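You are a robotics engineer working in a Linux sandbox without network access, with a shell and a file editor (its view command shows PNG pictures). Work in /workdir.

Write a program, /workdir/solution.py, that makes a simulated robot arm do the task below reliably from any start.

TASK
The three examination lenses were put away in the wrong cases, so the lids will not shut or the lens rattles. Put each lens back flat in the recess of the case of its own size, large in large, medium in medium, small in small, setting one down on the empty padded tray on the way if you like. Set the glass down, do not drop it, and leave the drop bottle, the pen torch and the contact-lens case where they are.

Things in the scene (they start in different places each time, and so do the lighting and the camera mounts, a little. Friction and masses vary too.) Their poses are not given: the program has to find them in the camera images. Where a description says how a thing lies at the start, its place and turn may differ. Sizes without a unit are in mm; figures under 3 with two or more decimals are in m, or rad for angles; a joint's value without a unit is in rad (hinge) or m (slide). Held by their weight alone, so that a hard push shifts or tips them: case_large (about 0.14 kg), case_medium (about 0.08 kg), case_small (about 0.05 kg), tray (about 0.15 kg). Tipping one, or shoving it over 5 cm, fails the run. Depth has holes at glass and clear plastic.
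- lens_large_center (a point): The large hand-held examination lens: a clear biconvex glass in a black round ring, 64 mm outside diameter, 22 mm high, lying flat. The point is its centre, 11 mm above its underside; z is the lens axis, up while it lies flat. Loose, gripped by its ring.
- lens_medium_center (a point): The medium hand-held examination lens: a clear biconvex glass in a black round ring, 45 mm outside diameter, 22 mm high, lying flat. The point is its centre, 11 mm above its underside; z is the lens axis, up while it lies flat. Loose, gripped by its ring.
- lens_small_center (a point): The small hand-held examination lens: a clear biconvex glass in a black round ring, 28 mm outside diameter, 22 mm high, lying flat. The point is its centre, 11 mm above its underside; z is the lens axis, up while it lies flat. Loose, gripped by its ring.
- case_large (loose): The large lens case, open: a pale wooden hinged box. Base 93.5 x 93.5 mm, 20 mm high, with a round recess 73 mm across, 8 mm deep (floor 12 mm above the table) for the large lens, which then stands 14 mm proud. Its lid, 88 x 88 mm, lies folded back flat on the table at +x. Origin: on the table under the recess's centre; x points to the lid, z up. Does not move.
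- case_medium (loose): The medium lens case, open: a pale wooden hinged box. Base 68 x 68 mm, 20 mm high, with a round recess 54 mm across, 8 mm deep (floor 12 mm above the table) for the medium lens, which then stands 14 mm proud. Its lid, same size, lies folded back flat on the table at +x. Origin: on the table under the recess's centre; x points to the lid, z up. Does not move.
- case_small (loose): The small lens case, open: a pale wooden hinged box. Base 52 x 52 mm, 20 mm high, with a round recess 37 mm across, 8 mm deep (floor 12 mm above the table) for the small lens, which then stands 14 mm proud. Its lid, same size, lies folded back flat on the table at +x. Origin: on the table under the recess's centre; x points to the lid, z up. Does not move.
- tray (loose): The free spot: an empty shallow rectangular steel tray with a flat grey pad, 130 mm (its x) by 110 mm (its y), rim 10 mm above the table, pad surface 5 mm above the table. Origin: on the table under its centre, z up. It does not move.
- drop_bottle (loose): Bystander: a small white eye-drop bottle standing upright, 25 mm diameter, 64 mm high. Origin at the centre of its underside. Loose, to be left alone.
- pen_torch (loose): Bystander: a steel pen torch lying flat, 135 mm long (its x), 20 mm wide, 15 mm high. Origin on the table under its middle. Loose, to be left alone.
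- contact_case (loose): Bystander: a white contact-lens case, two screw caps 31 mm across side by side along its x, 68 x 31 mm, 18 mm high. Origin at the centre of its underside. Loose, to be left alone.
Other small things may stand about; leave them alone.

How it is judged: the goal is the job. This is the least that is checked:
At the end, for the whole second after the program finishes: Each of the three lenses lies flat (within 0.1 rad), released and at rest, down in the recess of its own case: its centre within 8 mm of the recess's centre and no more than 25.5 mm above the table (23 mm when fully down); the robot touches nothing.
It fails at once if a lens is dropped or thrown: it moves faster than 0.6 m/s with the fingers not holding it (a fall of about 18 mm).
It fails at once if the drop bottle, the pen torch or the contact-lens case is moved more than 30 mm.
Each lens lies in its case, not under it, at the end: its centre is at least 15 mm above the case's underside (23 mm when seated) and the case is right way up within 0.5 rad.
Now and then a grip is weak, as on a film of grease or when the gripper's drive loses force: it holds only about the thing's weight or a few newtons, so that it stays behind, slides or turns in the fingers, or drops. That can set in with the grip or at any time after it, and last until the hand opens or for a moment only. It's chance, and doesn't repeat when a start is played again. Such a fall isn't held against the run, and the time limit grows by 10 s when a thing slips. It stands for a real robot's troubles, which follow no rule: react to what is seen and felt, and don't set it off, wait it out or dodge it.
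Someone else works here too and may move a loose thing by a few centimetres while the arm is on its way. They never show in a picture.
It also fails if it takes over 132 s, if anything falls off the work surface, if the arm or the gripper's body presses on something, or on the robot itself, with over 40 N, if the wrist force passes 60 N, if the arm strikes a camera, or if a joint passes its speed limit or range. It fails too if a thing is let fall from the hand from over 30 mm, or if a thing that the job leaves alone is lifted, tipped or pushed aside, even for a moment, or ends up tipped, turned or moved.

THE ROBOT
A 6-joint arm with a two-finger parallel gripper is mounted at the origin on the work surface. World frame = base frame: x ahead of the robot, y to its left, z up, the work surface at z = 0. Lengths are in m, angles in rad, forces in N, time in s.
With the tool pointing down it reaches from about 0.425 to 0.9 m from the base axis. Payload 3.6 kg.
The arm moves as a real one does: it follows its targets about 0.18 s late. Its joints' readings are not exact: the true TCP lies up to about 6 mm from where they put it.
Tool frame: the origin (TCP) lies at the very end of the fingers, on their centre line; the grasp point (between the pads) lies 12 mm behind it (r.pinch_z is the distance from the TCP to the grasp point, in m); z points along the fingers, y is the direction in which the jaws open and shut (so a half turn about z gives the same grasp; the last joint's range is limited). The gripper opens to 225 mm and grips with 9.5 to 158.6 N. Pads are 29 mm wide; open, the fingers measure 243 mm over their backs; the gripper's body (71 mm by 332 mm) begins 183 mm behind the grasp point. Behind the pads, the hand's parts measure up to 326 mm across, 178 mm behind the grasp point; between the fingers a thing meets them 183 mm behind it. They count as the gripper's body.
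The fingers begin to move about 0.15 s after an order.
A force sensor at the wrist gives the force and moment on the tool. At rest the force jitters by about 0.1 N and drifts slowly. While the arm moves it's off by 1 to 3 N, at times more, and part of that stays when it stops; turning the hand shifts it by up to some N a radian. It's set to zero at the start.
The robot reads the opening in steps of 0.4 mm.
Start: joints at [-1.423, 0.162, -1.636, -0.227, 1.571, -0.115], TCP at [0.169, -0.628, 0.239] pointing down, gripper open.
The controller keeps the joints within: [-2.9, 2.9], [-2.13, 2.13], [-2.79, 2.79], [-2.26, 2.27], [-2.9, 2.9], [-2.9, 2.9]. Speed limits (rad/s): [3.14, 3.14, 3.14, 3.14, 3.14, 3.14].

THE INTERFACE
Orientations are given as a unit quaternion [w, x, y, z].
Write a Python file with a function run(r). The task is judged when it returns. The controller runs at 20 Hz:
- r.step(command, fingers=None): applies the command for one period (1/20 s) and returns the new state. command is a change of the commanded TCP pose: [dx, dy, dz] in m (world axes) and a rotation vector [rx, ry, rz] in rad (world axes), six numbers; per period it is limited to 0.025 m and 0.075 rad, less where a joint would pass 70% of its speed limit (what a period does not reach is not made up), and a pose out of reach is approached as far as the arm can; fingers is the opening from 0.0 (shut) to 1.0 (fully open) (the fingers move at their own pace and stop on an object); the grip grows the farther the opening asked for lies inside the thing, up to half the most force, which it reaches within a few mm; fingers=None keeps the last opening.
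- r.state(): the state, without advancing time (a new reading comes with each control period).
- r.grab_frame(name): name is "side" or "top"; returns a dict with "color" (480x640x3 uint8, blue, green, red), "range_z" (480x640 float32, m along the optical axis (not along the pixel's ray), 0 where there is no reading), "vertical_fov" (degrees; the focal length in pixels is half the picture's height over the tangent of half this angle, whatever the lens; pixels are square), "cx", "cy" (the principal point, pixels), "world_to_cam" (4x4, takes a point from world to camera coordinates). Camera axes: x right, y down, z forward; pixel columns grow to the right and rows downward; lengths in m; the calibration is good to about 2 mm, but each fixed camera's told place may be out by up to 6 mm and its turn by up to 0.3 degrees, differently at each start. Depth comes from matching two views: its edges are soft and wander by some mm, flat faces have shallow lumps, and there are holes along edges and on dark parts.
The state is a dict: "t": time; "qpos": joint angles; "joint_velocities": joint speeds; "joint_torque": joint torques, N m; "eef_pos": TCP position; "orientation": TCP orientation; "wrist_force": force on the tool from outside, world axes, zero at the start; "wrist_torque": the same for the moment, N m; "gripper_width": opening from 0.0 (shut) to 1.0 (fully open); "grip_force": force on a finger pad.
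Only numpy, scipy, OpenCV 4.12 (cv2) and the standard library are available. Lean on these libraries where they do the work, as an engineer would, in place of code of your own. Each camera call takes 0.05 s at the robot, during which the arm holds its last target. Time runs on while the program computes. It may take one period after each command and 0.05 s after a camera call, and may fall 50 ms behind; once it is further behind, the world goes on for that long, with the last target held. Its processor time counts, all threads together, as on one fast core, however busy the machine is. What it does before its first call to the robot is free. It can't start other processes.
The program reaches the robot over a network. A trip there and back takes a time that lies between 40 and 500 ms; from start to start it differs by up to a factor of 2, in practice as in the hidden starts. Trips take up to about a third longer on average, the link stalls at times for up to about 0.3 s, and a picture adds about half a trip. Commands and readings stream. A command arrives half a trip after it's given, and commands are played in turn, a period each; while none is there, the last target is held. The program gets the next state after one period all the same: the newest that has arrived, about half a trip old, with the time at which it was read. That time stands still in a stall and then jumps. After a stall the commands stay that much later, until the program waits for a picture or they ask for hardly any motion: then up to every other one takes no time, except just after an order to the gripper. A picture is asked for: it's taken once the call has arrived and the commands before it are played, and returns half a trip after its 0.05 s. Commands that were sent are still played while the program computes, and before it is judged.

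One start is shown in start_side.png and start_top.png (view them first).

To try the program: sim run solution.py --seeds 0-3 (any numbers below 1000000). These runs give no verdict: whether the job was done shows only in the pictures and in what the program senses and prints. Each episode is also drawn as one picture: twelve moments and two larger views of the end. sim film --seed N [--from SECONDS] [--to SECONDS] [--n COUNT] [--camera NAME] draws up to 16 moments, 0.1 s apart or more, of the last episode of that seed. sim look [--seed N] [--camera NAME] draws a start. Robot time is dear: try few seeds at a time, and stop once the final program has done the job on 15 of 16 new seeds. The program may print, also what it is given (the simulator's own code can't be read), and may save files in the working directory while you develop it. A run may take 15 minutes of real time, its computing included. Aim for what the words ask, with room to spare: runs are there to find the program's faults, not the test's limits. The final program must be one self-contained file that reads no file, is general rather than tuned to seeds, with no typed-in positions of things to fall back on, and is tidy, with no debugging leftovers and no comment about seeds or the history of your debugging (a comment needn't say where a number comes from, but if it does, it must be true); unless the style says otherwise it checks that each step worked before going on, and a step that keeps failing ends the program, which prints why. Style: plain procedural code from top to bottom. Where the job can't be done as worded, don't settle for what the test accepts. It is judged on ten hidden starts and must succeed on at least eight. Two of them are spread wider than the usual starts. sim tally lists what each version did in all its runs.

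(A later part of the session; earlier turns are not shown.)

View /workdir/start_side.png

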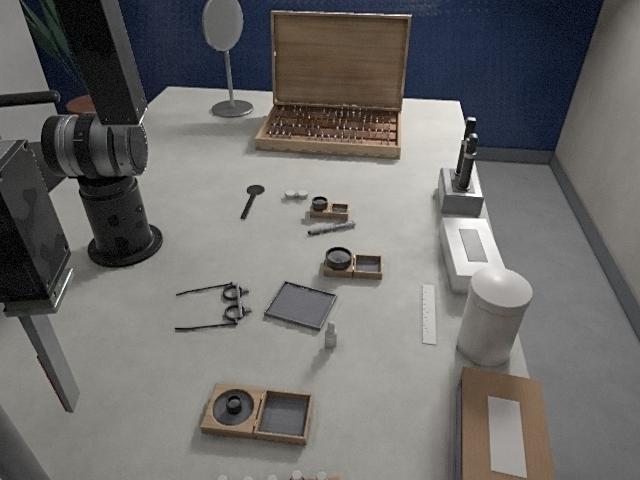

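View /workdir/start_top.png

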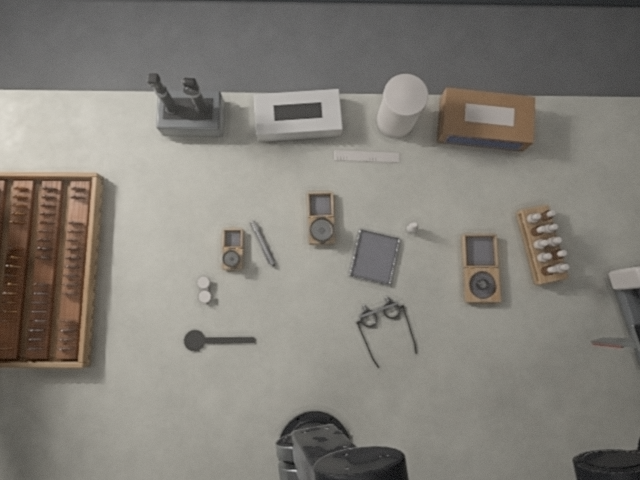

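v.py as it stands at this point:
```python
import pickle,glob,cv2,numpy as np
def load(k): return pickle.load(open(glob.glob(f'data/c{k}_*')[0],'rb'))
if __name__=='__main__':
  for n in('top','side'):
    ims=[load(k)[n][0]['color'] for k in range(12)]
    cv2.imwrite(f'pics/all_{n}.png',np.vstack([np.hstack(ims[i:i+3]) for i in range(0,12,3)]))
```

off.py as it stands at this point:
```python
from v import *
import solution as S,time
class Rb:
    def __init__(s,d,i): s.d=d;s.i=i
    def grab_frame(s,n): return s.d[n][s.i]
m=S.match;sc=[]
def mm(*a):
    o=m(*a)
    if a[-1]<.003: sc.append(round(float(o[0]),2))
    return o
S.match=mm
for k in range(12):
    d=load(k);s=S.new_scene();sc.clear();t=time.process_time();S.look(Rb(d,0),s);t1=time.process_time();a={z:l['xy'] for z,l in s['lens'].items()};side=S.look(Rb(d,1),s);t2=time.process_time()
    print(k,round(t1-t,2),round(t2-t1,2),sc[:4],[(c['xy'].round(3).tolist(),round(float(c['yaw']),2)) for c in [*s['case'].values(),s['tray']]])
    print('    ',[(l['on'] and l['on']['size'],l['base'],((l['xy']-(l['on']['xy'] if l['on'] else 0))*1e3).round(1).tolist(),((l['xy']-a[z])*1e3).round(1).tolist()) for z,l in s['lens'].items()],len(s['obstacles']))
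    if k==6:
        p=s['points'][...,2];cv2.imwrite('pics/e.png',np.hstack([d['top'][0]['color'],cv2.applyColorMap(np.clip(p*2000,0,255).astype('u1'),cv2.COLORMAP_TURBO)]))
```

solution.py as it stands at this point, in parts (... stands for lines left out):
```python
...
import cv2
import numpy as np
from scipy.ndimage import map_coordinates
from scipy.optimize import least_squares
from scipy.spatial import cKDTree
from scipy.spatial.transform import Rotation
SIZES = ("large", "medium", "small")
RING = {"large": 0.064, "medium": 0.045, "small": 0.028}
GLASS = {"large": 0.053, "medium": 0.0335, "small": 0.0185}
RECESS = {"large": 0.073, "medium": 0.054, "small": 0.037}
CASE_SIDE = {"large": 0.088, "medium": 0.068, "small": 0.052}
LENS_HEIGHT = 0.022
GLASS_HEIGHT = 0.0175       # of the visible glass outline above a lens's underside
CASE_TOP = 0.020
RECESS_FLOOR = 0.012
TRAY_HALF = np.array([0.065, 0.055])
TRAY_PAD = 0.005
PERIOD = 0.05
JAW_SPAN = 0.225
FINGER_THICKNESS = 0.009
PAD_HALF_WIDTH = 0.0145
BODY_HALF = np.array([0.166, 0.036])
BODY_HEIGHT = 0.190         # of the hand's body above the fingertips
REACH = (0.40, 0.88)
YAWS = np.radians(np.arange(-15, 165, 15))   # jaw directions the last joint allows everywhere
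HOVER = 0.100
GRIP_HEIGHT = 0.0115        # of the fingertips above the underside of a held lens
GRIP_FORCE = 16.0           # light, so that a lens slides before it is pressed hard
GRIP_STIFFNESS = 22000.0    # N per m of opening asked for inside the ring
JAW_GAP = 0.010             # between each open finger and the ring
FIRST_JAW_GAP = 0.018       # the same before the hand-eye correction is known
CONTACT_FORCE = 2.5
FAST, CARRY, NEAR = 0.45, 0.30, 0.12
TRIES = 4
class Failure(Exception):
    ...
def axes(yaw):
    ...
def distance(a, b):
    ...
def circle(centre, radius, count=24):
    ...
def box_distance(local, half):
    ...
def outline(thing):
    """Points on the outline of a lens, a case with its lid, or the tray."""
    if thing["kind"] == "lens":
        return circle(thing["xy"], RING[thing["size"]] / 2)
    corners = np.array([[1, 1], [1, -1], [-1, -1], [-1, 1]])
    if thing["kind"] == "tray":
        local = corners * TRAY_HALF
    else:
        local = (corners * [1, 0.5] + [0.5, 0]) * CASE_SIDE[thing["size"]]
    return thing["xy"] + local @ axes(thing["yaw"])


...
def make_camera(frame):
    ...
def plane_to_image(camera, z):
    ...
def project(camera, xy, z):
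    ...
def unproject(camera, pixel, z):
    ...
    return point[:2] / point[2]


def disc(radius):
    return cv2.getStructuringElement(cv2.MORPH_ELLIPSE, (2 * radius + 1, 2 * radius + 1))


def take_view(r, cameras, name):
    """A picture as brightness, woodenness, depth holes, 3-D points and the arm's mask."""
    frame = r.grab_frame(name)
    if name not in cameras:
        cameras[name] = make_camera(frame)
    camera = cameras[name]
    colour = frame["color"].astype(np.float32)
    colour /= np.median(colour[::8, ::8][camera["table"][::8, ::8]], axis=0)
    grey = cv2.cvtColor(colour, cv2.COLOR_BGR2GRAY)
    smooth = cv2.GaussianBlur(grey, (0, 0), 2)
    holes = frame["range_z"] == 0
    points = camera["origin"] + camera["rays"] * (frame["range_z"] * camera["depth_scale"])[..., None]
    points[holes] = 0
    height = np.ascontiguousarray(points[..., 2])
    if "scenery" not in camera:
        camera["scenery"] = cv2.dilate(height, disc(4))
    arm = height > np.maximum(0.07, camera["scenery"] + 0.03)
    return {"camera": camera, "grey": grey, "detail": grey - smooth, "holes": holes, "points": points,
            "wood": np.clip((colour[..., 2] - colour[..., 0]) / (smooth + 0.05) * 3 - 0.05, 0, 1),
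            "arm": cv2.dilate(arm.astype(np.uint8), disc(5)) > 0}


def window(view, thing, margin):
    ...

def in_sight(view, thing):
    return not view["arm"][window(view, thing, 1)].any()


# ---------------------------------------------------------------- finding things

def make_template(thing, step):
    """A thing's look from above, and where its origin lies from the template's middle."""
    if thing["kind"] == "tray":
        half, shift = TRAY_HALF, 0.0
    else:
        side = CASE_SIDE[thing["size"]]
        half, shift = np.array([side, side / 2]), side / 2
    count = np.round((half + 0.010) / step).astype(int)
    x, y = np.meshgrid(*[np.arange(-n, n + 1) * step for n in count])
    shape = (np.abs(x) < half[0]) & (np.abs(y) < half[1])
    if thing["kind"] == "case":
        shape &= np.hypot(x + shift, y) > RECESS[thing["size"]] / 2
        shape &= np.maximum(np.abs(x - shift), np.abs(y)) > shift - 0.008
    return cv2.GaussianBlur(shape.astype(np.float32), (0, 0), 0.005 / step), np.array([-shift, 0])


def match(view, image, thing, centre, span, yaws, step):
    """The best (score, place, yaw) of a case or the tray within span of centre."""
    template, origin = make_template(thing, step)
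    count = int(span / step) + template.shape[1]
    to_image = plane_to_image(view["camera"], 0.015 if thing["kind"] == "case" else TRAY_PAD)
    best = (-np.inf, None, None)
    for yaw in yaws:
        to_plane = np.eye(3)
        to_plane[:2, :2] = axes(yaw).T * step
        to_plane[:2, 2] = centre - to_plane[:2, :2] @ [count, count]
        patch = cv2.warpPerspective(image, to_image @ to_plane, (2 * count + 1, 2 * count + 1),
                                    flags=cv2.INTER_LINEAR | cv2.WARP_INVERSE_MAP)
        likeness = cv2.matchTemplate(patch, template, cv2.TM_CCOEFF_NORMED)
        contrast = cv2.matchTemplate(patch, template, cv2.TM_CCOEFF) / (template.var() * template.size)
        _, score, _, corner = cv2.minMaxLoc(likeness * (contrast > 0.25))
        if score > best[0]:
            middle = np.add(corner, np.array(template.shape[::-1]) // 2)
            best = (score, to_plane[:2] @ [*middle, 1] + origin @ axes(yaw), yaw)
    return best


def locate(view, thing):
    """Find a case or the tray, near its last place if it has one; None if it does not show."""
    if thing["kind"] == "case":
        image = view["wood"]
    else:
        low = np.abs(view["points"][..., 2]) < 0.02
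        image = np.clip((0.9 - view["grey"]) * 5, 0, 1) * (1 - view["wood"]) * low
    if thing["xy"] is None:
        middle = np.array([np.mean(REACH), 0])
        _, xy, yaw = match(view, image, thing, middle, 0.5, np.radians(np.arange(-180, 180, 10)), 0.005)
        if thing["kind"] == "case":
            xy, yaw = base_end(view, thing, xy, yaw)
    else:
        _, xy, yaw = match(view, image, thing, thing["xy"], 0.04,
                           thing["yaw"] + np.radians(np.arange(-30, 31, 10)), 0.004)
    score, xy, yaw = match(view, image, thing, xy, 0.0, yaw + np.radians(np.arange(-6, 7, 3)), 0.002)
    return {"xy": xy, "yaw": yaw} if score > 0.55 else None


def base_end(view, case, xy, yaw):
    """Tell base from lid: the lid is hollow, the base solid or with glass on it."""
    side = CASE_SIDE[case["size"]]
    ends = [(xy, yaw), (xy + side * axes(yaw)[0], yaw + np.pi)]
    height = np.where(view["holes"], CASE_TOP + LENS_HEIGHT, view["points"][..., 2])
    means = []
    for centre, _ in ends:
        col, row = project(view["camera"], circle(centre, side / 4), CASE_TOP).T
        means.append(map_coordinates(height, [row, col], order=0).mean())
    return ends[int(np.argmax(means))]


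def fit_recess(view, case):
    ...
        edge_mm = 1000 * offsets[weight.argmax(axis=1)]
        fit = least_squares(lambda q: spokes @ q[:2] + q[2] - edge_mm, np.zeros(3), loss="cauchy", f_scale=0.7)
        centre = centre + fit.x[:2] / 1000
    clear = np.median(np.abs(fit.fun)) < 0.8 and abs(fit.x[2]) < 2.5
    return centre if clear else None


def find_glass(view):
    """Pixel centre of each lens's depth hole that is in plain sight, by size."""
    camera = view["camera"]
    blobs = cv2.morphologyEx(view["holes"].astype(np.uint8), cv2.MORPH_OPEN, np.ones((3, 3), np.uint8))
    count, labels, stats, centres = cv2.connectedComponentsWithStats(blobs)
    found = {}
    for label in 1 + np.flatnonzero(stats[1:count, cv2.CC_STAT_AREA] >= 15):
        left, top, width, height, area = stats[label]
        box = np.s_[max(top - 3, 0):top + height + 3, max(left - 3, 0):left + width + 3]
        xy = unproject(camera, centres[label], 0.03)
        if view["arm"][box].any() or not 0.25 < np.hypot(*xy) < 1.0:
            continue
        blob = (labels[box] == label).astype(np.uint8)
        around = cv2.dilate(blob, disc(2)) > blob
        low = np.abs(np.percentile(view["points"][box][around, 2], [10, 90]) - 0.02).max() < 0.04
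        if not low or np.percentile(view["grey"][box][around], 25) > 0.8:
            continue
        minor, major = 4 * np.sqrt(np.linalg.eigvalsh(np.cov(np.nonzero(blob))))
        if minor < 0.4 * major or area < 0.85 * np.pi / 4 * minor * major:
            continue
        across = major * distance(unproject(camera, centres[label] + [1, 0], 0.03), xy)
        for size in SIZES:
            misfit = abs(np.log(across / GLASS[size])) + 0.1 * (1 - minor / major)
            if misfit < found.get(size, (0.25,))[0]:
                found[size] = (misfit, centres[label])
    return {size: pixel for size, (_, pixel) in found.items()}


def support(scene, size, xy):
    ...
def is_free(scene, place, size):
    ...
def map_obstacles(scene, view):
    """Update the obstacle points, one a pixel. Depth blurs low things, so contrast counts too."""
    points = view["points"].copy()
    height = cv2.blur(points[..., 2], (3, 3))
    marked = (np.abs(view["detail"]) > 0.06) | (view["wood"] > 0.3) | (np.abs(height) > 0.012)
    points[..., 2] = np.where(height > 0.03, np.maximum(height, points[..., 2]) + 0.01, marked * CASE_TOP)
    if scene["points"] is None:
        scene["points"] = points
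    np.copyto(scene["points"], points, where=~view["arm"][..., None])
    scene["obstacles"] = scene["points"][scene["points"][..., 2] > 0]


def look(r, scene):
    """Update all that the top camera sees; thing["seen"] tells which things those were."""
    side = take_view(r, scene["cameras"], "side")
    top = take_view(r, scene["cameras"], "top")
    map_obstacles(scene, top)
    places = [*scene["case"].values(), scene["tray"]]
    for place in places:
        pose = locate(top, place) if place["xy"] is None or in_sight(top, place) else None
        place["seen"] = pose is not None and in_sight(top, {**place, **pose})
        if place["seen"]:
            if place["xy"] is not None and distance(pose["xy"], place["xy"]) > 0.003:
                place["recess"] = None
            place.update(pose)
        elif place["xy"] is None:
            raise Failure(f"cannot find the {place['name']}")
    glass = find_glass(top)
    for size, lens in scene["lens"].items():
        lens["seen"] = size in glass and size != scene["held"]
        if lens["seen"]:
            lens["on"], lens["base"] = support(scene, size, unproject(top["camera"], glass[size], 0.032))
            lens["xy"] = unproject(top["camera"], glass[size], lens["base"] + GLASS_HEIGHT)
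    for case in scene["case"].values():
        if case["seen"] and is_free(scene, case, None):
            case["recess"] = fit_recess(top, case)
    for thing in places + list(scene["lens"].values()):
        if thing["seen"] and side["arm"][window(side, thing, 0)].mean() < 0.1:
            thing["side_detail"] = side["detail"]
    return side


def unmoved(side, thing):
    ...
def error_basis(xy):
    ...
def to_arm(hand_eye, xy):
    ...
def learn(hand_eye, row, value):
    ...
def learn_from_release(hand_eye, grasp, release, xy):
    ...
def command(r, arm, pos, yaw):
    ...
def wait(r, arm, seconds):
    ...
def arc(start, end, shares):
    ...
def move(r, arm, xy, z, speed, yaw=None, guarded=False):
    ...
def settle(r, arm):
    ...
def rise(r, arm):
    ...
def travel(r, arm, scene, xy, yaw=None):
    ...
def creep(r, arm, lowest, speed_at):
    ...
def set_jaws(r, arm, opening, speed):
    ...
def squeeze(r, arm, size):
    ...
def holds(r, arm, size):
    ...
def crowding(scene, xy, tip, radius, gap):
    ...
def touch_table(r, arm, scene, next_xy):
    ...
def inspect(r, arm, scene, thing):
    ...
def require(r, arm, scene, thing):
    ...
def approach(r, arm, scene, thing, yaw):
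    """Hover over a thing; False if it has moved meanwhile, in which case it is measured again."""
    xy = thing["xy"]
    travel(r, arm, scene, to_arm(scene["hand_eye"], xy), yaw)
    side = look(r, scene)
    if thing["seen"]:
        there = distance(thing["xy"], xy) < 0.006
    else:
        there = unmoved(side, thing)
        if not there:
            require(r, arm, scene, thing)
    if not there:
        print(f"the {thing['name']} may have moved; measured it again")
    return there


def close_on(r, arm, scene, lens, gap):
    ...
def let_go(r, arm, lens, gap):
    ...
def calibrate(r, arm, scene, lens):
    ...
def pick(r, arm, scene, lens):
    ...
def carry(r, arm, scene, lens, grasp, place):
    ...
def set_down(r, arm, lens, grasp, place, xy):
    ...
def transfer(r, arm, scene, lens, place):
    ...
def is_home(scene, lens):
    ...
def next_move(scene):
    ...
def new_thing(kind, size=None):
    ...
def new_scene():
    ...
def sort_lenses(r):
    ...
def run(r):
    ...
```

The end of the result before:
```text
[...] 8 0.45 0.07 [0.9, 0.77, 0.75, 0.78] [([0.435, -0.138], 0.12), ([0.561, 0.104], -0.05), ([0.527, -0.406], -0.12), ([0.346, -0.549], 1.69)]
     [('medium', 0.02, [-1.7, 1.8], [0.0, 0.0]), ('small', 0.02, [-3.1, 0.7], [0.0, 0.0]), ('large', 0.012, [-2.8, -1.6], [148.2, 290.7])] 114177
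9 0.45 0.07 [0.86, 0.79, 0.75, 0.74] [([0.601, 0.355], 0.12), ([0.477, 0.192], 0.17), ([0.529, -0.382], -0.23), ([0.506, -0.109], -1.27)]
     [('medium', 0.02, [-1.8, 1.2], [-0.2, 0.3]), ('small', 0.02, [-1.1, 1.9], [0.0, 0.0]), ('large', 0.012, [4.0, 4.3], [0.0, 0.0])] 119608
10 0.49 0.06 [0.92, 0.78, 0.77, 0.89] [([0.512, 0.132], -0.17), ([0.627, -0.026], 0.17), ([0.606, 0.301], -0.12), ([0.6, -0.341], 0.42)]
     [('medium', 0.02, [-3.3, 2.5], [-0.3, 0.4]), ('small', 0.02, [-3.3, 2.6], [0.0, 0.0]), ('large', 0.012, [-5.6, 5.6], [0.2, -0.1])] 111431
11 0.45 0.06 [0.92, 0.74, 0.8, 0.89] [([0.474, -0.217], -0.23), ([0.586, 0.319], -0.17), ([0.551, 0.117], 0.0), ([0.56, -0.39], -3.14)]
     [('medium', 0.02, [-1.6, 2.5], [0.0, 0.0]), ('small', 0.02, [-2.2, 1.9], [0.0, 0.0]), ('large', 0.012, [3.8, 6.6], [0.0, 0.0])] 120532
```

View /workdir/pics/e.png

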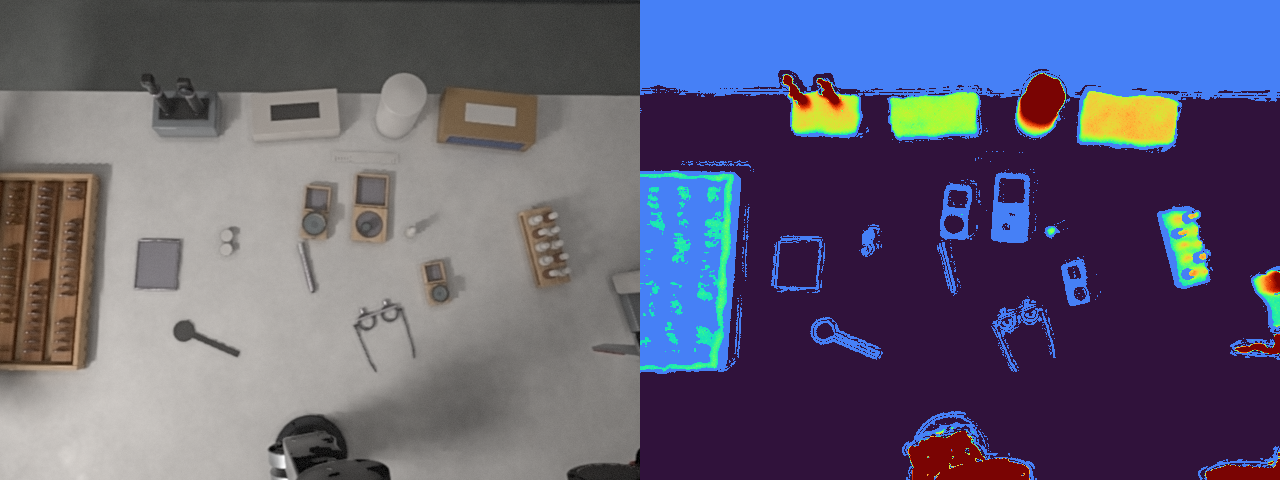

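```bash
cd /workdir; cat > hv.py <<'E'
from v import *
import solution as S
rows=[]
for k,ps in [(1,[(.29,-.407),(.568,-.055),(.512,.295)]),(4,[(.329,-.376),(.606,-.31),(.542,-.054)]),(6,[(.865,-.06),(.565,-.135),(.57,0)]),(8,[(.285,-.43),(.432,-.137),(.527,-.406)]),(5,[(.56,.004),(.532,.446),(.614,-.294)]),(3,[(.436,-.268),(.554,.06),(.57,-.187)])]:
    d=load(k);c=S.make_camera(d['top'][0]);row=[]
    for p in ps:
        u,v=S.project(c,p,.035).round()
        for im in [d['top'][0]['color']]+[np.dstack([(f['range_z']>0)*255]*3).astype('u1') for f in d['top']]:
            row.append(cv2.resize(cv2.getRectSubPix(im,(33,33),(u,v)),None,fx=4,fy=4,interpolation=0))
    rows.append(np.hstack(row))
cv2.imwrite('pics/e.png',np.vstack(rows))
E
python3 hv.py
```

View /workdir/pics/e.png

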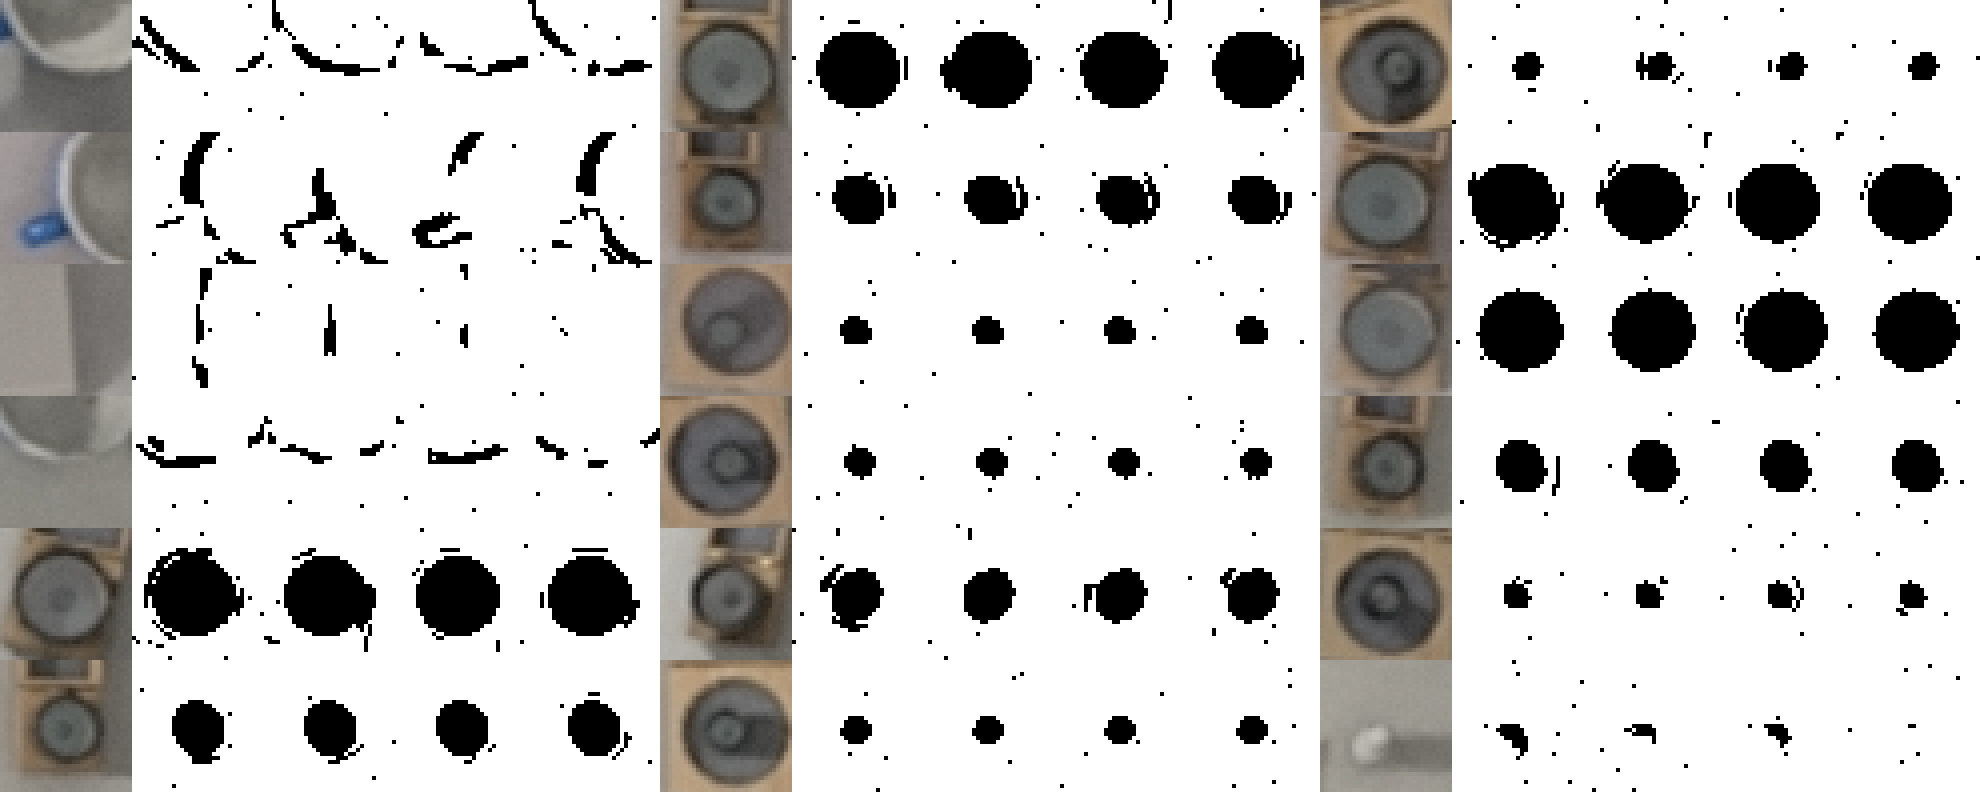

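```bash
cd /workdir; python3 - <<'E'
s=open('solution.py').read()
def rep(a,b):
    global s
    assert s.count(a)==1,a
    s=s.replace(a,b)
rep('''def take_view(r, cameras, name):
    """A picture as brightness, woodenness, depth holes, 3-D points and the arm's mask."""
    frame = r.grab_frame(name)
''','''def take_view(r, cameras, name, count=1):
    """A picture as brightness, woodenness, lasting depth holes, 3-D points and the arm's mask."""
    frames = [r.grab_frame(name) for _ in range(count)]
    frame = frames[-1]
''')
rep('''    holes = frame["range_z"] == 0
    points = camera["origin"] + camera["rays"] * (frame["range_z"] * camera["depth_scale"])[..., None]
''','''    depth = frame["range_z"]
    for other in frames[:-1]:
        depth = np.where(depth > 0, depth, other["range_z"])
    holes = depth == 0
    points = camera["origin"] + camera["rays"] * (depth * camera["depth_scale"])[..., None]
''')
rep('''        camera["scenery"] = cv2.dilate(height, disc(4))
''','''        camera["scenery"] = cv2.dilate(height, disc(4))
        camera["first_detail"] = grey - smooth
''')
rep('''    if thing["kind"] == "case":
        shape &= np.hypot(x + shift, y) > RECESS[thing["size"]] / 2
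        shape &= np.maximum(np.abs(x - shift), np.abs(y)) > shift - 0.008
    return cv2.GaussianBlur(shape.astype(np.float32), (0, 0), 0.005 / step), np.array([-shift, 0])
''','''    if thing["kind"] == "tray":
        shape &= (np.abs(x) > half[0] - 0.008) | (np.abs(y) > half[1] - 0.008)
    else:
        shape &= np.hypot(x + shift, y) > RECESS[thing["size"]] / 2
        shape &= np.maximum(np.abs(x - shift), np.abs(y)) > shift - 0.008
    return cv2.GaussianBlur(shape.astype(np.float32), (0, 0), 0.005 / step), np.array([-shift, 0])
''')
rep('''        low = np.abs(view["points"][..., 2]) < 0.02
        image = np.clip((0.9 - view["grey"]) * 5, 0, 1) * (1 - view["wood"]) * low
''','''        edges = cv2.GaussianBlur(np.clip(np.abs(view["detail"]) * 12 - 0.2, 0, 1), (0, 0), 1.5)
        image = edges * (view["wood"] < 0.2)
''')
rep('''np.round((half + 0.010) / step)''','''np.round((half + 0.012) / step)''')
rep('''def find_glass(view):
    """Pixel centre of each lens's depth hole that is in plain sight, by size."""''','''def find_glass(scene, view):
    """Pixel centre of each lens's depth hole that is in plain sight, by size."""''')
rep('''        if not low or np.percentile(view["grey"][box][around], 25) > 0.8:
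            continue
''','''        changed = np.abs(view["detail"][box] - camera["first_detail"][box])[around].mean() > 0.03
        if not low or not (changed or support(scene, "small", xy)[0]):
            continue
''')
rep('''+ 0.1 * (1 - minor / major)
            if misfit < found.get(size, (0.25,))[0]:
                found[size] = (misfit, centres[label])
''','''+ 0.2 * (1 - minor / major)
            if misfit < found.get(size, (0.3,))[0]:
                found[size] = (misfit, centre)
''')
rep('''        across = major *''','''        row, col = np.nonzero(cv2.morphologyEx(blob, cv2.MORPH_OPEN, disc(int(0.25 * minor))))
        centre = np.array([box[1].start + col.mean(), box[0].start + row.mean()]) if len(row) else centres[label]
        across = major *''')
rep('''        for size in SIZES:
            misfit = abs(np.log(across / GLASS[size])) + 0.2 * (1 - minor / major)
            if misfit < found.get(size, (0.3,))[0]:
                found[size] = (misfit, centre)
''','''        size = min(SIZES, key=lambda size: abs(np.log(across / GLASS[size])))
        misfit = abs(np.log(across / GLASS[size])) + 0.2 * (1 - minor / major)
        if misfit < found.get(size, (0.35,))[0]:
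            found[size] = (misfit, centre)
''')
rep("find_glass(top)","find_glass(scene, top)")
rep('''def look(r, scene):''','''def look(r, scene, frames=3):''')
rep('''"cameras"], "top")''','''"cameras"], "top", frames)''')
rep("side = look(r, scene)","side = look(r, scene, frames=2)")
rep('''    scene["obstacles"] = scene["points"][scene["points"][..., 2] > 0]
''','''    points = scene["points"][scene["points"][..., 2] > 0]
    scene["obstacles"] = points[np.hypot(points[:, 0], points[:, 1]) < REACH[1] + BODY_HALF[0]]
''')
open('solution.py','w').write(s)
s=open('off.py').read()
s=s.replace("return s.d[n][s.i]","s.i+=n=='top'; return s.d[n][s.i%4]").replace("Rb(d,1),s)","Rb(d,2),s,2)")
open('off.py','w').write(s)
E
python3 off.py
cat > dbg_tail.py <<'E'

import pickle, os, time as _t
_LOG=[]; _FR=[]; _R=[None]
def _p(*a): print(f"[{_R[0].state()['t']:.1f}]",*a)
def _mm(x): return (np.asarray(x)*1e3).round(1).tolist()
class _Rec:
    def __init__(s,r): s.r=r
    def state(s): return s.r.state()
    def step(s,c,f=None):
        o=s.r.step(c,f); _LOG.append((np.array(c),f,o)); return o
    def grab_frame(s,n):
        f=s.r.grab_frame(n); _FR.append((n,s.r.state()['t'],f)); return f
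_learn=learn
_S=[]
def learn(h,row,v):
    _S.append((_mm(v-row@h['mean']),_mm(np.sqrt(row@h['cov']@row)))); _learn(h,row,v)
_creep=creep
def creep(r,arm,lo,sp):
    n=len(_LOG);o=_creep(r,arm,lo,sp); _p('creep',None if o is None else _mm(o-lo-(.002 if arm['table'] is not None else .009)),'r',round(float(np.hypot(*arm['pos'][:2])),2)); return o
_tr=transfer
def transfer(r,arm,sc,l,p):
    n=len(_LOG);_tr(r,arm,sc,l,p)
    c=p['recess'] if p['recess'] is not None else p['xy']
    _p(l['name'],'->',p['name'],_mm(p['xy']),'off',_mm(l['xy']-c),'tmpl',_mm(p['xy']-c),'landed',l['landed'],'surprise',_S[:],'Fmax',round(max(np.linalg.norm(x[2]['wrist_force']) for x in _LOG[n:]),1)); _S.clear()
_look=look
_last={}
def look(r,sc,frames=3):
    o=_look(r,sc,frames)
    for t in [*sc['lens'].values(),*sc['case'].values(),sc['tray']]:
        if t['seen']:
            if t['name'] in _last and .004<distance(_last[t['name']],t['xy'])<.09: _p('  shifted',t['name'],_mm(t['xy']-_last[t['name']]))
            _last[t['name']]=t['xy']
    return o
_run=run
def run(r):
    _R[0]=r
    try: _run(_Rec(r))
    finally:
        os.makedirs('logs',exist_ok=True); fn=f'logs/{os.getpid()}.pkl'; print(fn); pickle.dump((_LOG,_FR),open(fn,'wb'))
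E
cat > go.sh <<'E'
cat solution.py dbg_tail.py > dbg.py; sim run dbg.py --seeds $1 | sed 's/np.float64//g'
E
```

```text
0 0.5 0.07 [0.92, 0.75, 0.77, 0.85] [([0.463, 0.099], -0.23), ([0.616, 0.257], 0.12), ([0.47, -0.385], 6.0), ([0.573, -0.167], 0.12)]
     [('medium', 0.02, [-3.6, 2.8], [0.0, 0.0]), ('small', 0.02, [-2.1, 0.4], [0.0, 0.0]), ('large', 0.012, [12.5, 12.1], [0.0, 0.0])] 58517
1 0.51 0.07 [0.93, 0.83, 0.83, 0.7] [([0.511, 0.293], 0.23), ([0.569, -0.055], -0.05), ([0.576, 0.197], 0.0), ([0.568, -0.391], 2.72)]
     [('medium', 0.02, [-2.5, 0.2], [0.0, 0.0]), ('small', 0.02, [-0.7, 1.0], [0.0, 0.0]), ('large', 0.012, [1.8, -3.8], [0.0, 0.0])] 61686
2 0.48 0.07 [0.93, 0.84, 0.76, 0.63] [([0.465, 0.04], -0.23), ([0.542, -0.116], 6.06), ([0.595, -0.353], 6.11), ([0.525, 0.385], -1.47)]
     [('medium', 0.02, [-2.3, 1.6], [0.0, 0.0]), ('small', 0.02, [-1.1, 2.4], [0.0, 0.0]), ('large', 0.012, [-1.9, 5.3], [0.0, 0.0])] 62931
3 0.47 0.07 [0.91, 0.82, 0.82, 0.71] [([0.554, 0.053], 0.05), ([0.47, -0.077], -0.17), ([0.436, -0.268], 0.0), ([0.44, 0.347], -3.09)]
     [('medium', 0.02, [-1.0, 0.8], [0.0, 0.0]), ('small', 0.02, [-1.3, 1.2], [0.0, 0.0]), ('large', 0.012, [-1.2, 8.6], [0.0, 0.0])] 63240
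4 0.46 0.08 [0.9, 0.81, 0.75, 0.66] [([0.536, 0.399], -0.23), ([0.543, -0.052], -0.17), ([0.606, -0.31], -0.05), ([0.629, 0.083], -1.69)]
     [('medium', 0.02, [-3.5, 1.5], [0.0, 0.0]), ('small', 0.02, [-1.1, -0.2], [0.0, 0.0]), ('large', 0.012, [-5.7, -0.1], [0.0, 0.0])] 61836
5 0.48 0.07 [0.92, 0.81, 0.79, 0.61] [([0.614, -0.3], -0.12), ([0.56, 0.004], -0.23), ([0.531, 0.444], 6.16), ([0.438, -0.023], -1.52)]
     [('medium', 0.02, [-0.7, 1.2], [-0.0, -0.1]), ('small', 0.02, [0.4, 3.3], [0.0, 0.0]), ('large', 0.012, [0.2, 5.9], [0.0, 0.0])] 64040
6 0.5 0.09 [0.94, 0.73, 0.81, 0.67] [([0.574, -0.146], -0.05), ([0.639, -0.009], -3.25), ([0.396, -0.32], 0.17), ([0.45, 0.407], -1.57)]
Traceback (most recent call last):
  File "/workdir/off.py", line 15, in <module>
    print('    ',[(l['on'] and l['on']['size'],l['base'],((l['xy']-(l['on']['xy'] if l['on'] else 0))*1e3).round(1).tolist(),((l['xy']-a[z])*1e3).round(1).tolist()) for z,l in s['lens'].items()],len(s['obstacles']))
                   ~^^^^^^
KeyError: 'on'
```

```bash
cd /workdir; python3 - <<'E'
s=open('solution.py').read()
def rep(a,b):
    global s
    assert s.count(a)==1,a
    s=s.replace(a,b)
rep('''    if thing["kind"] == "tray":
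        shape &= (np.abs(x) > half[0] - 0.008) | (np.abs(y) > half[1] - 0.008)
''','''    if thing["kind"] == "tray":
        shape = np.dstack([shape, shape & (box_distance(np.dstack([x, y]), half - 0.008) > 0)])
''')
rep('''        edges = cv2.GaussianBlur(np.clip(np.abs(view["detail"]) * 12 - 0.2, 0, 1), (0, 0), 1.5)
        image = edges * (view["wood"] < 0.2)
''','''        dark_and_edged = np.dstack([(0.9 - view["grey"]) * 5, np.abs(view["detail"]) * 12 - 0.2])
        image = cv2.GaussianBlur(np.clip(dark_and_edged, 0, 1) * (view["wood"] < 0.2)[..., None], (0, 0), 1.5)
''')
rep("template.shape[::-1]","template.shape[1::-1]")
open('solution.py','w').write(s)
E
python3 - <<'E'
from v import *
import solution as S
class Rb:
    def __init__(s,d,i): s.d=d;s.i=i
    def grab_frame(s,n): s.i+=n=='top'; return s.d[n][s.i%4]
b=S.base_end
def bb(*a):
    o=b(*a);print(a[2:],o);return o
S.base_end=bb
s=S.new_scene();S.look(Rb(load(6),0),s);print([c['xy'] for c in s['case'].values()])
E
```

```text
(array([ 0.576, -0.15 ]), np.float64(0.0)) (array([ 0.576, -0.15 ]), np.float64(0.0))
(array([5.74000000e-01, 4.16379912e-18]), np.float64(-3.141592653589793)) (array([5.74000000e-01, 4.16379912e-18]), np.float64(-3.141592653589793))
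(array([ 0.44746016, -0.31319229]), np.float64(-2.9670597283903604)) (array([ 0.39625015, -0.32222199]), np.float64(0.17453292519943275))
[array([ 0.57421208, -0.14590081]), array([ 0.63942939, -0.00888792]), array([ 0.39590286, -0.32025238])]
```

```bash
cd /workdir; python3 - <<'E'
from v import *
import solution as S
class Rb:
    def __init__(s,d,i): s.d=d;s.i=i
    def grab_frame(s,n): s.i+=n=='top'; return s.d[n][s.i%4]
v=S.take_view(Rb(load(6),0),{},'top',3);t=S.new_thing('case','medium')
for y in(-180,-170,170,0,-10,10):
    for st in(.005,.004): print(y,st,S.match(v,v['wood'],t,np.array([.64,0]),.5,np.radians([y]),st))
print(v['wood'][180:245,300:335].max())
cv2.imwrite('pics/e.png',cv2.resize(np.hstack([v['wood'][170:270,280:400]*255,cv2.copyMakeBorder(S.make_template(t,.0025)[0].T*255,0,100-S.make_template(t,.0025)[0].shape[1],0,0,0)]).astype('u1'),None,fx=5,fy=5))
E
```

View /workdir/pics/e.png

```text
-180 0.005 (0.6889695525169373, array([5.74000000e-01, 4.16379912e-18]), np.float64(-3.141592653589793))
-180 0.004 (0.6472184062004089, array([ 0.638, -0.004]), np.float64(-3.141592653589793))
-170 0.005 (0.5945187211036682, array([ 0.57326621, -0.0016127 ]), np.float64(-2.9670597283903604))
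-170 0.004 (0.5822664499282837, array([ 0.44960342, -0.3138298 ]), np.float64(-2.9670597283903604))
170 0.005 (0.6677483320236206, array([ 0.63727871, -0.00967443]), np.float64(2.9670597283903604))
170 0.004 (0.6576889157295227, array([ 0.63988584, -0.01216499]), np.float64(2.9670597283903604))
0 0.005 (0.6736329793930054, array([ 0.571, -0.005]), np.float64(0.0))
0 0.004 (0.6582815051078796, array([ 0.57 , -0.004]), np.float64(0.0))
-10 0.005 (0.6852783560752869, array([0.57031178, 0.00213365]), np.float64(-0.17453292519943295))
-10 0.004 (0.6638140678405762, array([ 5.7291891e-01, -3.5691331e-04]), np.float64(-0.17453292519943295))
10 0.005 (0.5934527516365051, array([ 0.63692901, -0.00561863]), np.float64(0.17453292519943295))
10 0.004 (0.5637561678886414, array([ 0.63548034, -0.00892035]), np.float64(0.17453292519943295))
0.76700634
```

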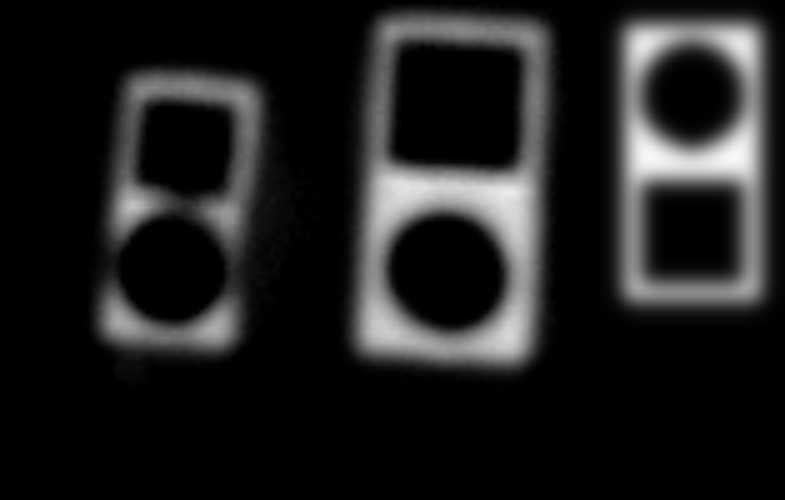

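```bash
cd /workdir; python3 - <<'E'
s=open('solution.py').read()
a=s.index("def make_template");b=s.index("def base_end")
s=s[:a]+'''def make_templates(thing, step):
    """A thing's looks from above, and where its origin lies from their middle."""
    if thing["kind"] == "tray":
        half, shift = TRAY_HALF, 0.0
    else:
        shift = CASE_SIDE[thing["size"]] / 2
        half = np.array([2 * shift, shift])
    count = np.round((half + 0.012) / step).astype(int)
    grid = np.dstack(np.meshgrid(*[np.arange(-n, n + 1) * step for n in count]))
    inside = box_distance(grid, half) == 0
    if thing["kind"] == "tray":
        shapes = [np.dstack([inside, inside & (box_distance(grid, half - 0.008) > 0)])]
    else:
        walls = inside & (box_distance(grid - [shift, 0], shift - 0.008) > 0)
        bare, covered = RECESS[thing["size"]] / 2, shift
        shapes = [walls & (distance(grid, [-shift, 0]) > hole) for hole in (bare, covered)]
    return [cv2.GaussianBlur(shape.astype(np.float32), (0, 0), 0.005 / step) for shape in shapes], [-shift, 0]


def match(view, image, thing, centre, span, degrees, step):
    """(score, place, yaw) of a case or the tray round centre, for each yaw tried, best first."""
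    templates, origin = make_templates(thing, step)
    size = np.array(templates[0].shape[1::-1])
    count = int(span / step) + size // 2
    to_image = plane_to_image(view["camera"], 0.015 if thing["kind"] == "case" else TRAY_PAD)
    results = []
    for yaw in np.radians(degrees):
        to_plane = np.eye(3)
        to_plane[:2, :2] = axes(yaw).T * step
        to_plane[:2, 2] = centre - origin @ axes(yaw) - to_plane[:2, :2] @ count
        patch = cv2.warpPerspective(image, to_image @ to_plane, 2 * count + 1,
                                    flags=cv2.INTER_LINEAR | cv2.WARP_INVERSE_MAP)
        for template in templates:
            likeness = cv2.matchTemplate(patch, template, cv2.TM_CCOEFF_NORMED)
            contrast = cv2.matchTemplate(patch, template, cv2.TM_CCOEFF) / (template.var() * template.size)
            _, score, _, corner = cv2.minMaxLoc(likeness * (contrast > 0.2))
            results.append((score, to_plane[:2] @ [*(corner + size // 2), 1] + origin @ axes(yaw), yaw))
    return sorted(results, key=lambda result: -result[0])


def locate(view, thing):
    """Find a case or the tray, near its last place if it has one; None if it does not show."""
    if thing["kind"] == "case":
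        image = view["wood"]
    else:
        dark_and_edged = np.dstack([(0.9 - view["grey"]) * 5, np.abs(view["detail"]) * 12 - 0.2])
        image = cv2.GaussianBlur(np.clip(dark_and_edged, 0, 1) * (view["wood"] < 0.2)[..., None], (0, 0), 1.5)
    if thing["xy"] is None:
        rough = match(view, image, thing, np.array([np.mean(REACH), 0]), 0.55, np.arange(-90, 90, 10), 0.005)
        guesses = [guess[1:] for guess in rough[:6]]
        if thing["kind"] == "case":
            guesses = [base_end(view, thing, *guess) for guess in guesses]
    else:
        degrees = np.degrees(thing["yaw"]) + np.arange(-30, 31, 10)
        guesses = [guess[1:] for guess in match(view, image, thing, thing["xy"], 0.07, degrees, 0.004)[:2]]
    fine = [match(view, image, thing, xy, 0.012, np.degrees(yaw) + np.arange(-6, 7, 3), 0.002)[0]
            for xy, yaw in guesses]
    score, xy, yaw = max(fine, key=lambda result: result[0])
    return {"xy": xy, "yaw": yaw} if score > 0.65 else None


'''+s[b:]
s=s.replace("centre - origin @ axes(yaw) - to_plane","centre - np.dot(origin, axes(yaw)) - to_plane").replace("+ origin @ axes(yaw), yaw))","+ np.dot(origin, axes(yaw)), yaw))")
open('solution.py','w').write(s)
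s=open('off.py').read()
s=s.replace("float(o[0])","float(o[0][0])").replace("sc[:4]","np.reshape(sc[:24],(4,6)).max(1)")
open('off.py','w').write(s)
E
python3 off.py
```

```text
0 0.83 0.16 [0.94 0.87 0.78 0.92] [([0.462, 0.1], -0.24), ([0.615, 0.258], 0.1), ([0.47, -0.387], -0.24), ([0.572, -0.171], 0.07)]
     [('medium', 0.02, [-2.7, 1.5], [0.0, 0.0]), ('small', 0.02, [-1.8, 1.8], [0.0, 0.0]), ('large', 0.012, [13.5, 11.5], [0.0, 0.0])] 58517
1 0.71 0.15 [0.94 0.92 0.83 0.88] [([0.512, 0.293], 0.23), ([0.568, -0.056], -0.05), ([0.577, 0.197], 0.0), ([0.563, -0.392], -0.4)]
     [('medium', 0.02, [-1.7, 1.2], [0.0, 0.0]), ('small', 0.02, [-1.7, 1.0], [0.0, 0.0]), ('large', 0.012, [0.9, -4.1], [0.0, 0.0])] 61686
2 0.68 0.14 [0.94 0.93 0.76 0.83] [([0.465, 0.04], -0.23), ([0.541, -0.117], -0.23), ([0.596, -0.353], -0.17), ([0.512, 0.383], 0.05)]
     [('medium', 0.02, [-1.9, 2.4], [0.0, 0.0]), ('small', 0.02, [-2.1, 2.6], [0.0, 0.0]), ('large', 0.012, [-0.9, 5.1], [0.0, 0.0])] 62931
3 0.66 0.13 [0.93 0.94 0.82 0.72] [([0.555, 0.053], 0.05), ([0.471, -0.077], -0.17), ([0.437, -0.268], 0.0), ([0.322, -0.545], -1.75)]
     [('medium', 0.02, [-2.0, 1.0], [0.0, 0.0]), ('small', 0.02, [-2.3, 1.2], [0.0, 0.0]), ('large', 0.012, [-2.2, 8.5], [0.0, 0.0])] 63240
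4 0.66 0.14 [0.93 0.94 0.75 0.87] [([0.535, 0.399], -0.23), ([0.542, -0.052], -0.17), ([0.607, -0.31], -0.05), ([0.645, 0.083], -0.12)]
     [('medium', 0.02, [-2.6, 1.3], [0.0, 0.0]), ('small', 0.02, [-2.1, -0.2], [0.0, 0.0]), ('large', 0.012, [-4.7, -0.3], [0.0, 0.0])] 61836
5 0.68 0.15 [0.95 0.88 0.79 0.86] [([0.613, -0.301], -0.1), ([0.561, 0.004], -0.23), ([0.533, 0.446], -0.16), ([0.423, -0.023], 0.07)]
     [('medium', 0.02, [-1.7, 1.5], [-0.0, -0.1]), ('small', 0.02, [-0.8, 1.2], [0.0, 0.0]), ('large', 0.012, [0.3, 6.8], [0.0, 0.0])] 64040
6 0.65 0.14 [0.95 0.9  0.83 0.72] [([0.575, -0.146], -0.05), ([0.572, -0.001], -0.1), ([0.396, -0.324], 0.23), ([0.465, 0.407], 0.0)]
     [('medium', 0.02, [-3.4, 1.0], [0.0, 0.0]), ('small', 0.02, [-2.4, 3.4], [0.0, 0.0]), ('large', 0.012, [-10.8, 11.0], [0.0, 0.0])] 56041
7 0.72 0.18 [0.94 0.92 0.8  0.89] [([0.577, -0.087], -0.12), ([0.454, 0.147], 0.12), ([0.505, 0.299], -0.12), ([0.523, -0.418], -0.07)]
     [('medium', 0.02, [-2.0, 1.0], [0.0, 0.0]), ('small', 0.02, [-1.2, 1.2], [0.0, 0.0]), ('large', 0.012, [-0.1, 12.0], [0.0, 0.0])] 60940
8 0.79 0.14 [0.92 0.91 0.78 0.72] [([0.436, -0.138], 0.12), ([0.563, 0.104], -0.07), ([0.526, -0.406], -0.12), ([0.399, 0.369], 0.07)]
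     [('medium', 0.02, [-2.7, 2.2], [0.0, 0.0]), ('small', 0.02, [-1.7, 0.5], [0.0, 0.0]), ('large', 0.012, [-3.5, -1.5], [0.0, 0.0])] 60174
9 0.68 0.14 [0.9  0.9  0.76 0.78] [([0.6, 0.355], 0.12), ([0.476, 0.191], 0.17), ([0.528, -0.384], -0.19), ([0.523, -0.105], 0.28)]
     [('medium', 0.02, [-1.4, 0.4], [0.0, 0.0]), ('small', 0.02, [-0.1, 2.8], [0.0, 0.0]), ('large', 0.012, [4.0, 3.9], [0.0, 0.0])] 62464
10 0.71 0.14 [0.94 0.94 0.79 0.93] [([0.513, 0.132], -0.17), ([0.627, -0.026], 0.17), ([0.605, 0.301], -0.12), ([0.6, -0.339], 0.45)]
     [('medium', 0.02, [-2.3, 2.1], [0.0, 0.0]), ('small', 0.02, [-1.7, 2.5], [0.0, 0.0]), ('large', 0.012, [-6.0, 5.6], [0.0, 0.0])] 61917
11 0.78 0.17 [0.95 0.84 0.82 0.92] [([0.474, -0.216], -0.24), ([0.585, 0.321], -0.23), ([0.55, 0.117], 0.0), ([0.56, -0.387], -0.05)]
     [('medium', 0.02, [-1.7, 0.6], [0.0, 0.0]), ('small', 0.02, [-1.9, 2.0], [0.0, 0.0]), ('large', 0.012, [3.0, 5.9], [0.0, 0.0])] 62641
```

```bash
cd /workdir; python3 - <<'E'
s=open('solution.py').read()
def rep(a,b):
    global s
    assert s.count(a)==1,a
    s=s.replace(a,b)
rep('''            likeness = cv2.matchTemplate(patch, template, cv2.TM_CCOEFF_NORMED)
            contrast = cv2.matchTemplate(patch, template, cv2.TM_CCOEFF) / (template.var() * template.size)
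            _, score, _, corner = cv2.minMaxLoc(likeness * (contrast > 0.2))
''','''            scores = np.mean([likeness(*layer) for layer in zip(cv2.split(patch), cv2.split(template))], axis=0)
            _, score, _, corner = cv2.minMaxLoc(scores)
''')
rep('''def match(view''','''def likeness(patch, template):
    """Normalised correlation, counted only where the patch has a fair share of the template's contrast."""
    contrast = cv2.matchTemplate(patch, template, cv2.TM_CCOEFF) / (template.var() * template.size)
    return cv2.matchTemplate(patch, template, cv2.TM_CCOEFF_NORMED) * (contrast > 0.15)


def match(view''')
rep('''        dark_and_edged = np.dstack([(0.9 - view["grey"]) * 5, np.abs(view["detail"]) * 12 - 0.2])
        image = cv2.GaussianBlur(np.clip(dark_and_edged, 0, 1) * (view["wood"] < 0.2)[..., None], (0, 0), 1.5)
''','''        surround = cv2.morphologyEx(view["smooth"], cv2.MORPH_CLOSE, np.ones((75, 75), np.uint8))
        dark_and_edged = np.dstack([(0.92 - view["smooth"] / surround) * 5, np.abs(view["detail"]) * 20 - 0.3])
        image = cv2.GaussianBlur(np.clip(dark_and_edged, 0, 1) * (view["wood"] < 0.2)[..., None], (0, 0), 1.5)
''')
rep('''"grey": grey, "detail": grey - smooth, "holes": holes, "points": points,
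''','''"grey": grey, "smooth": smooth, "detail": grey - smooth,
            "holes": holes, "points": points,
''')
rep("score > 0.65 else","score > 0.6 else")
open('solution.py','w').write(s)
E
python3 off.py | grep -v "^  " | cut -c1-45,130-; python3 - <<'E'
from v import *
import solution as S
class Rb:
    def __init__(s,d,i): s.d=d;s.i=i
    def grab_frame(s,n): s.i+=n=='top'; return s.d[n][s.i%4]
# runner-up scores away from the true place
m=S.match
for k in range(12):
    v=S.take_view(Rb(load(k),0),{},'top',3);o=[]
    for t in [S.new_thing('case',z) for z in S.SIZES]+[S.new_thing('tray')]:
        R=[]
        S.match=lambda *a:(R.append(a),m(*a))[1]
        p=S.locate(v,t);a=list(R[0]);im=a[1].copy();sl=S.window(v,{**t,**p},3);im[sl]=0;a[1]=im
        o.append((round(m(*R[0])[0][0],2),round(m(*a)[0][0],2)))
    print(k,o)
E
```

```text
0 0.67 0.16 [0.94 0.87 0.78 0.85] [([0.462, 0
1 0.65 0.17 [0.94 0.92 0.83 0.76] [([0.512, 04)]
2 0.67 0.16 [0.94 0.93 0.76 0.78] [([0.465, 0.07)]
3 0.63 0.15 [0.93 0.94 0.82 0.81] [([0.555, 0)]
4 0.63 0.16 [0.93 0.94 0.75 0.78] [([0.535, 00.12)]
5 0.63 0.15 [0.95 0.88 0.79 0.76] [([0.613, -.05)]
6 0.6 0.15 [0.95 0.9  0.83 0.76] [([0.575, -00)]
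7 0.76 0.18 [0.94 0.92 0.8  0.83] [([0.577, -0.07)]
8 0.63 0.15 [0.92 0.91 0.78 0.81] [([0.436, -.07)]
9 0.59 0.15 [0.9  0.9  0.76 0.79] [([0.6, 0.3]
10 0.76 0.19 [0.94 0.94 0.79 0.86] [([0.513, 0.42)]
11 0.61 0.15 [0.95 0.84 0.82 0.87] [([0.474, .05)]
0 [(0.84, 0.58), (0.74, 0.62), (0.79, 0.55), (0.88, 0.54)]
1 [(0.92, 0.48), (0.84, 0.59), (0.84, 0.54), (0.82, 0.54)]
2 [(0.89, 0.53), (0.83, 0.62), (0.81, 0.55), (0.84, 0.52)]
3 [(0.89, 0.52), (0.88, 0.6), (0.82, 0.54), (0.88, 0.54)]
4 [(0.82, 0.47), (0.89, 0.64), (0.8, 0.57), (0.86, 0.53)]
5 [(0.87, 0.5), (0.79, 0.63), (0.83, 0.53), (0.82, 0.43)]
6 [(0.89, 0.55), (0.75, 0.57), (0.84, 0.56), (0.85, 0.48)]
7 [(0.92, 0.52), (0.85, 0.63), (0.81, 0.55), (0.83, 0.48)]
8 [(0.88, 0.54), (0.78, 0.62), (0.82, 0.54), (0.84, 0.49)]
9 [(0.83, 0.55), (0.81, 0.62), (0.8, 0.54), (0.86, 0.47)]
10 [(0.88, 0.52), (0.87, 0.61), (0.81, 0.55), (0.88, 0.53)]
11 [(0.87, 0.56), (0.75, 0.55), (0.84, 0.56), (0.91, 0.51)]
```

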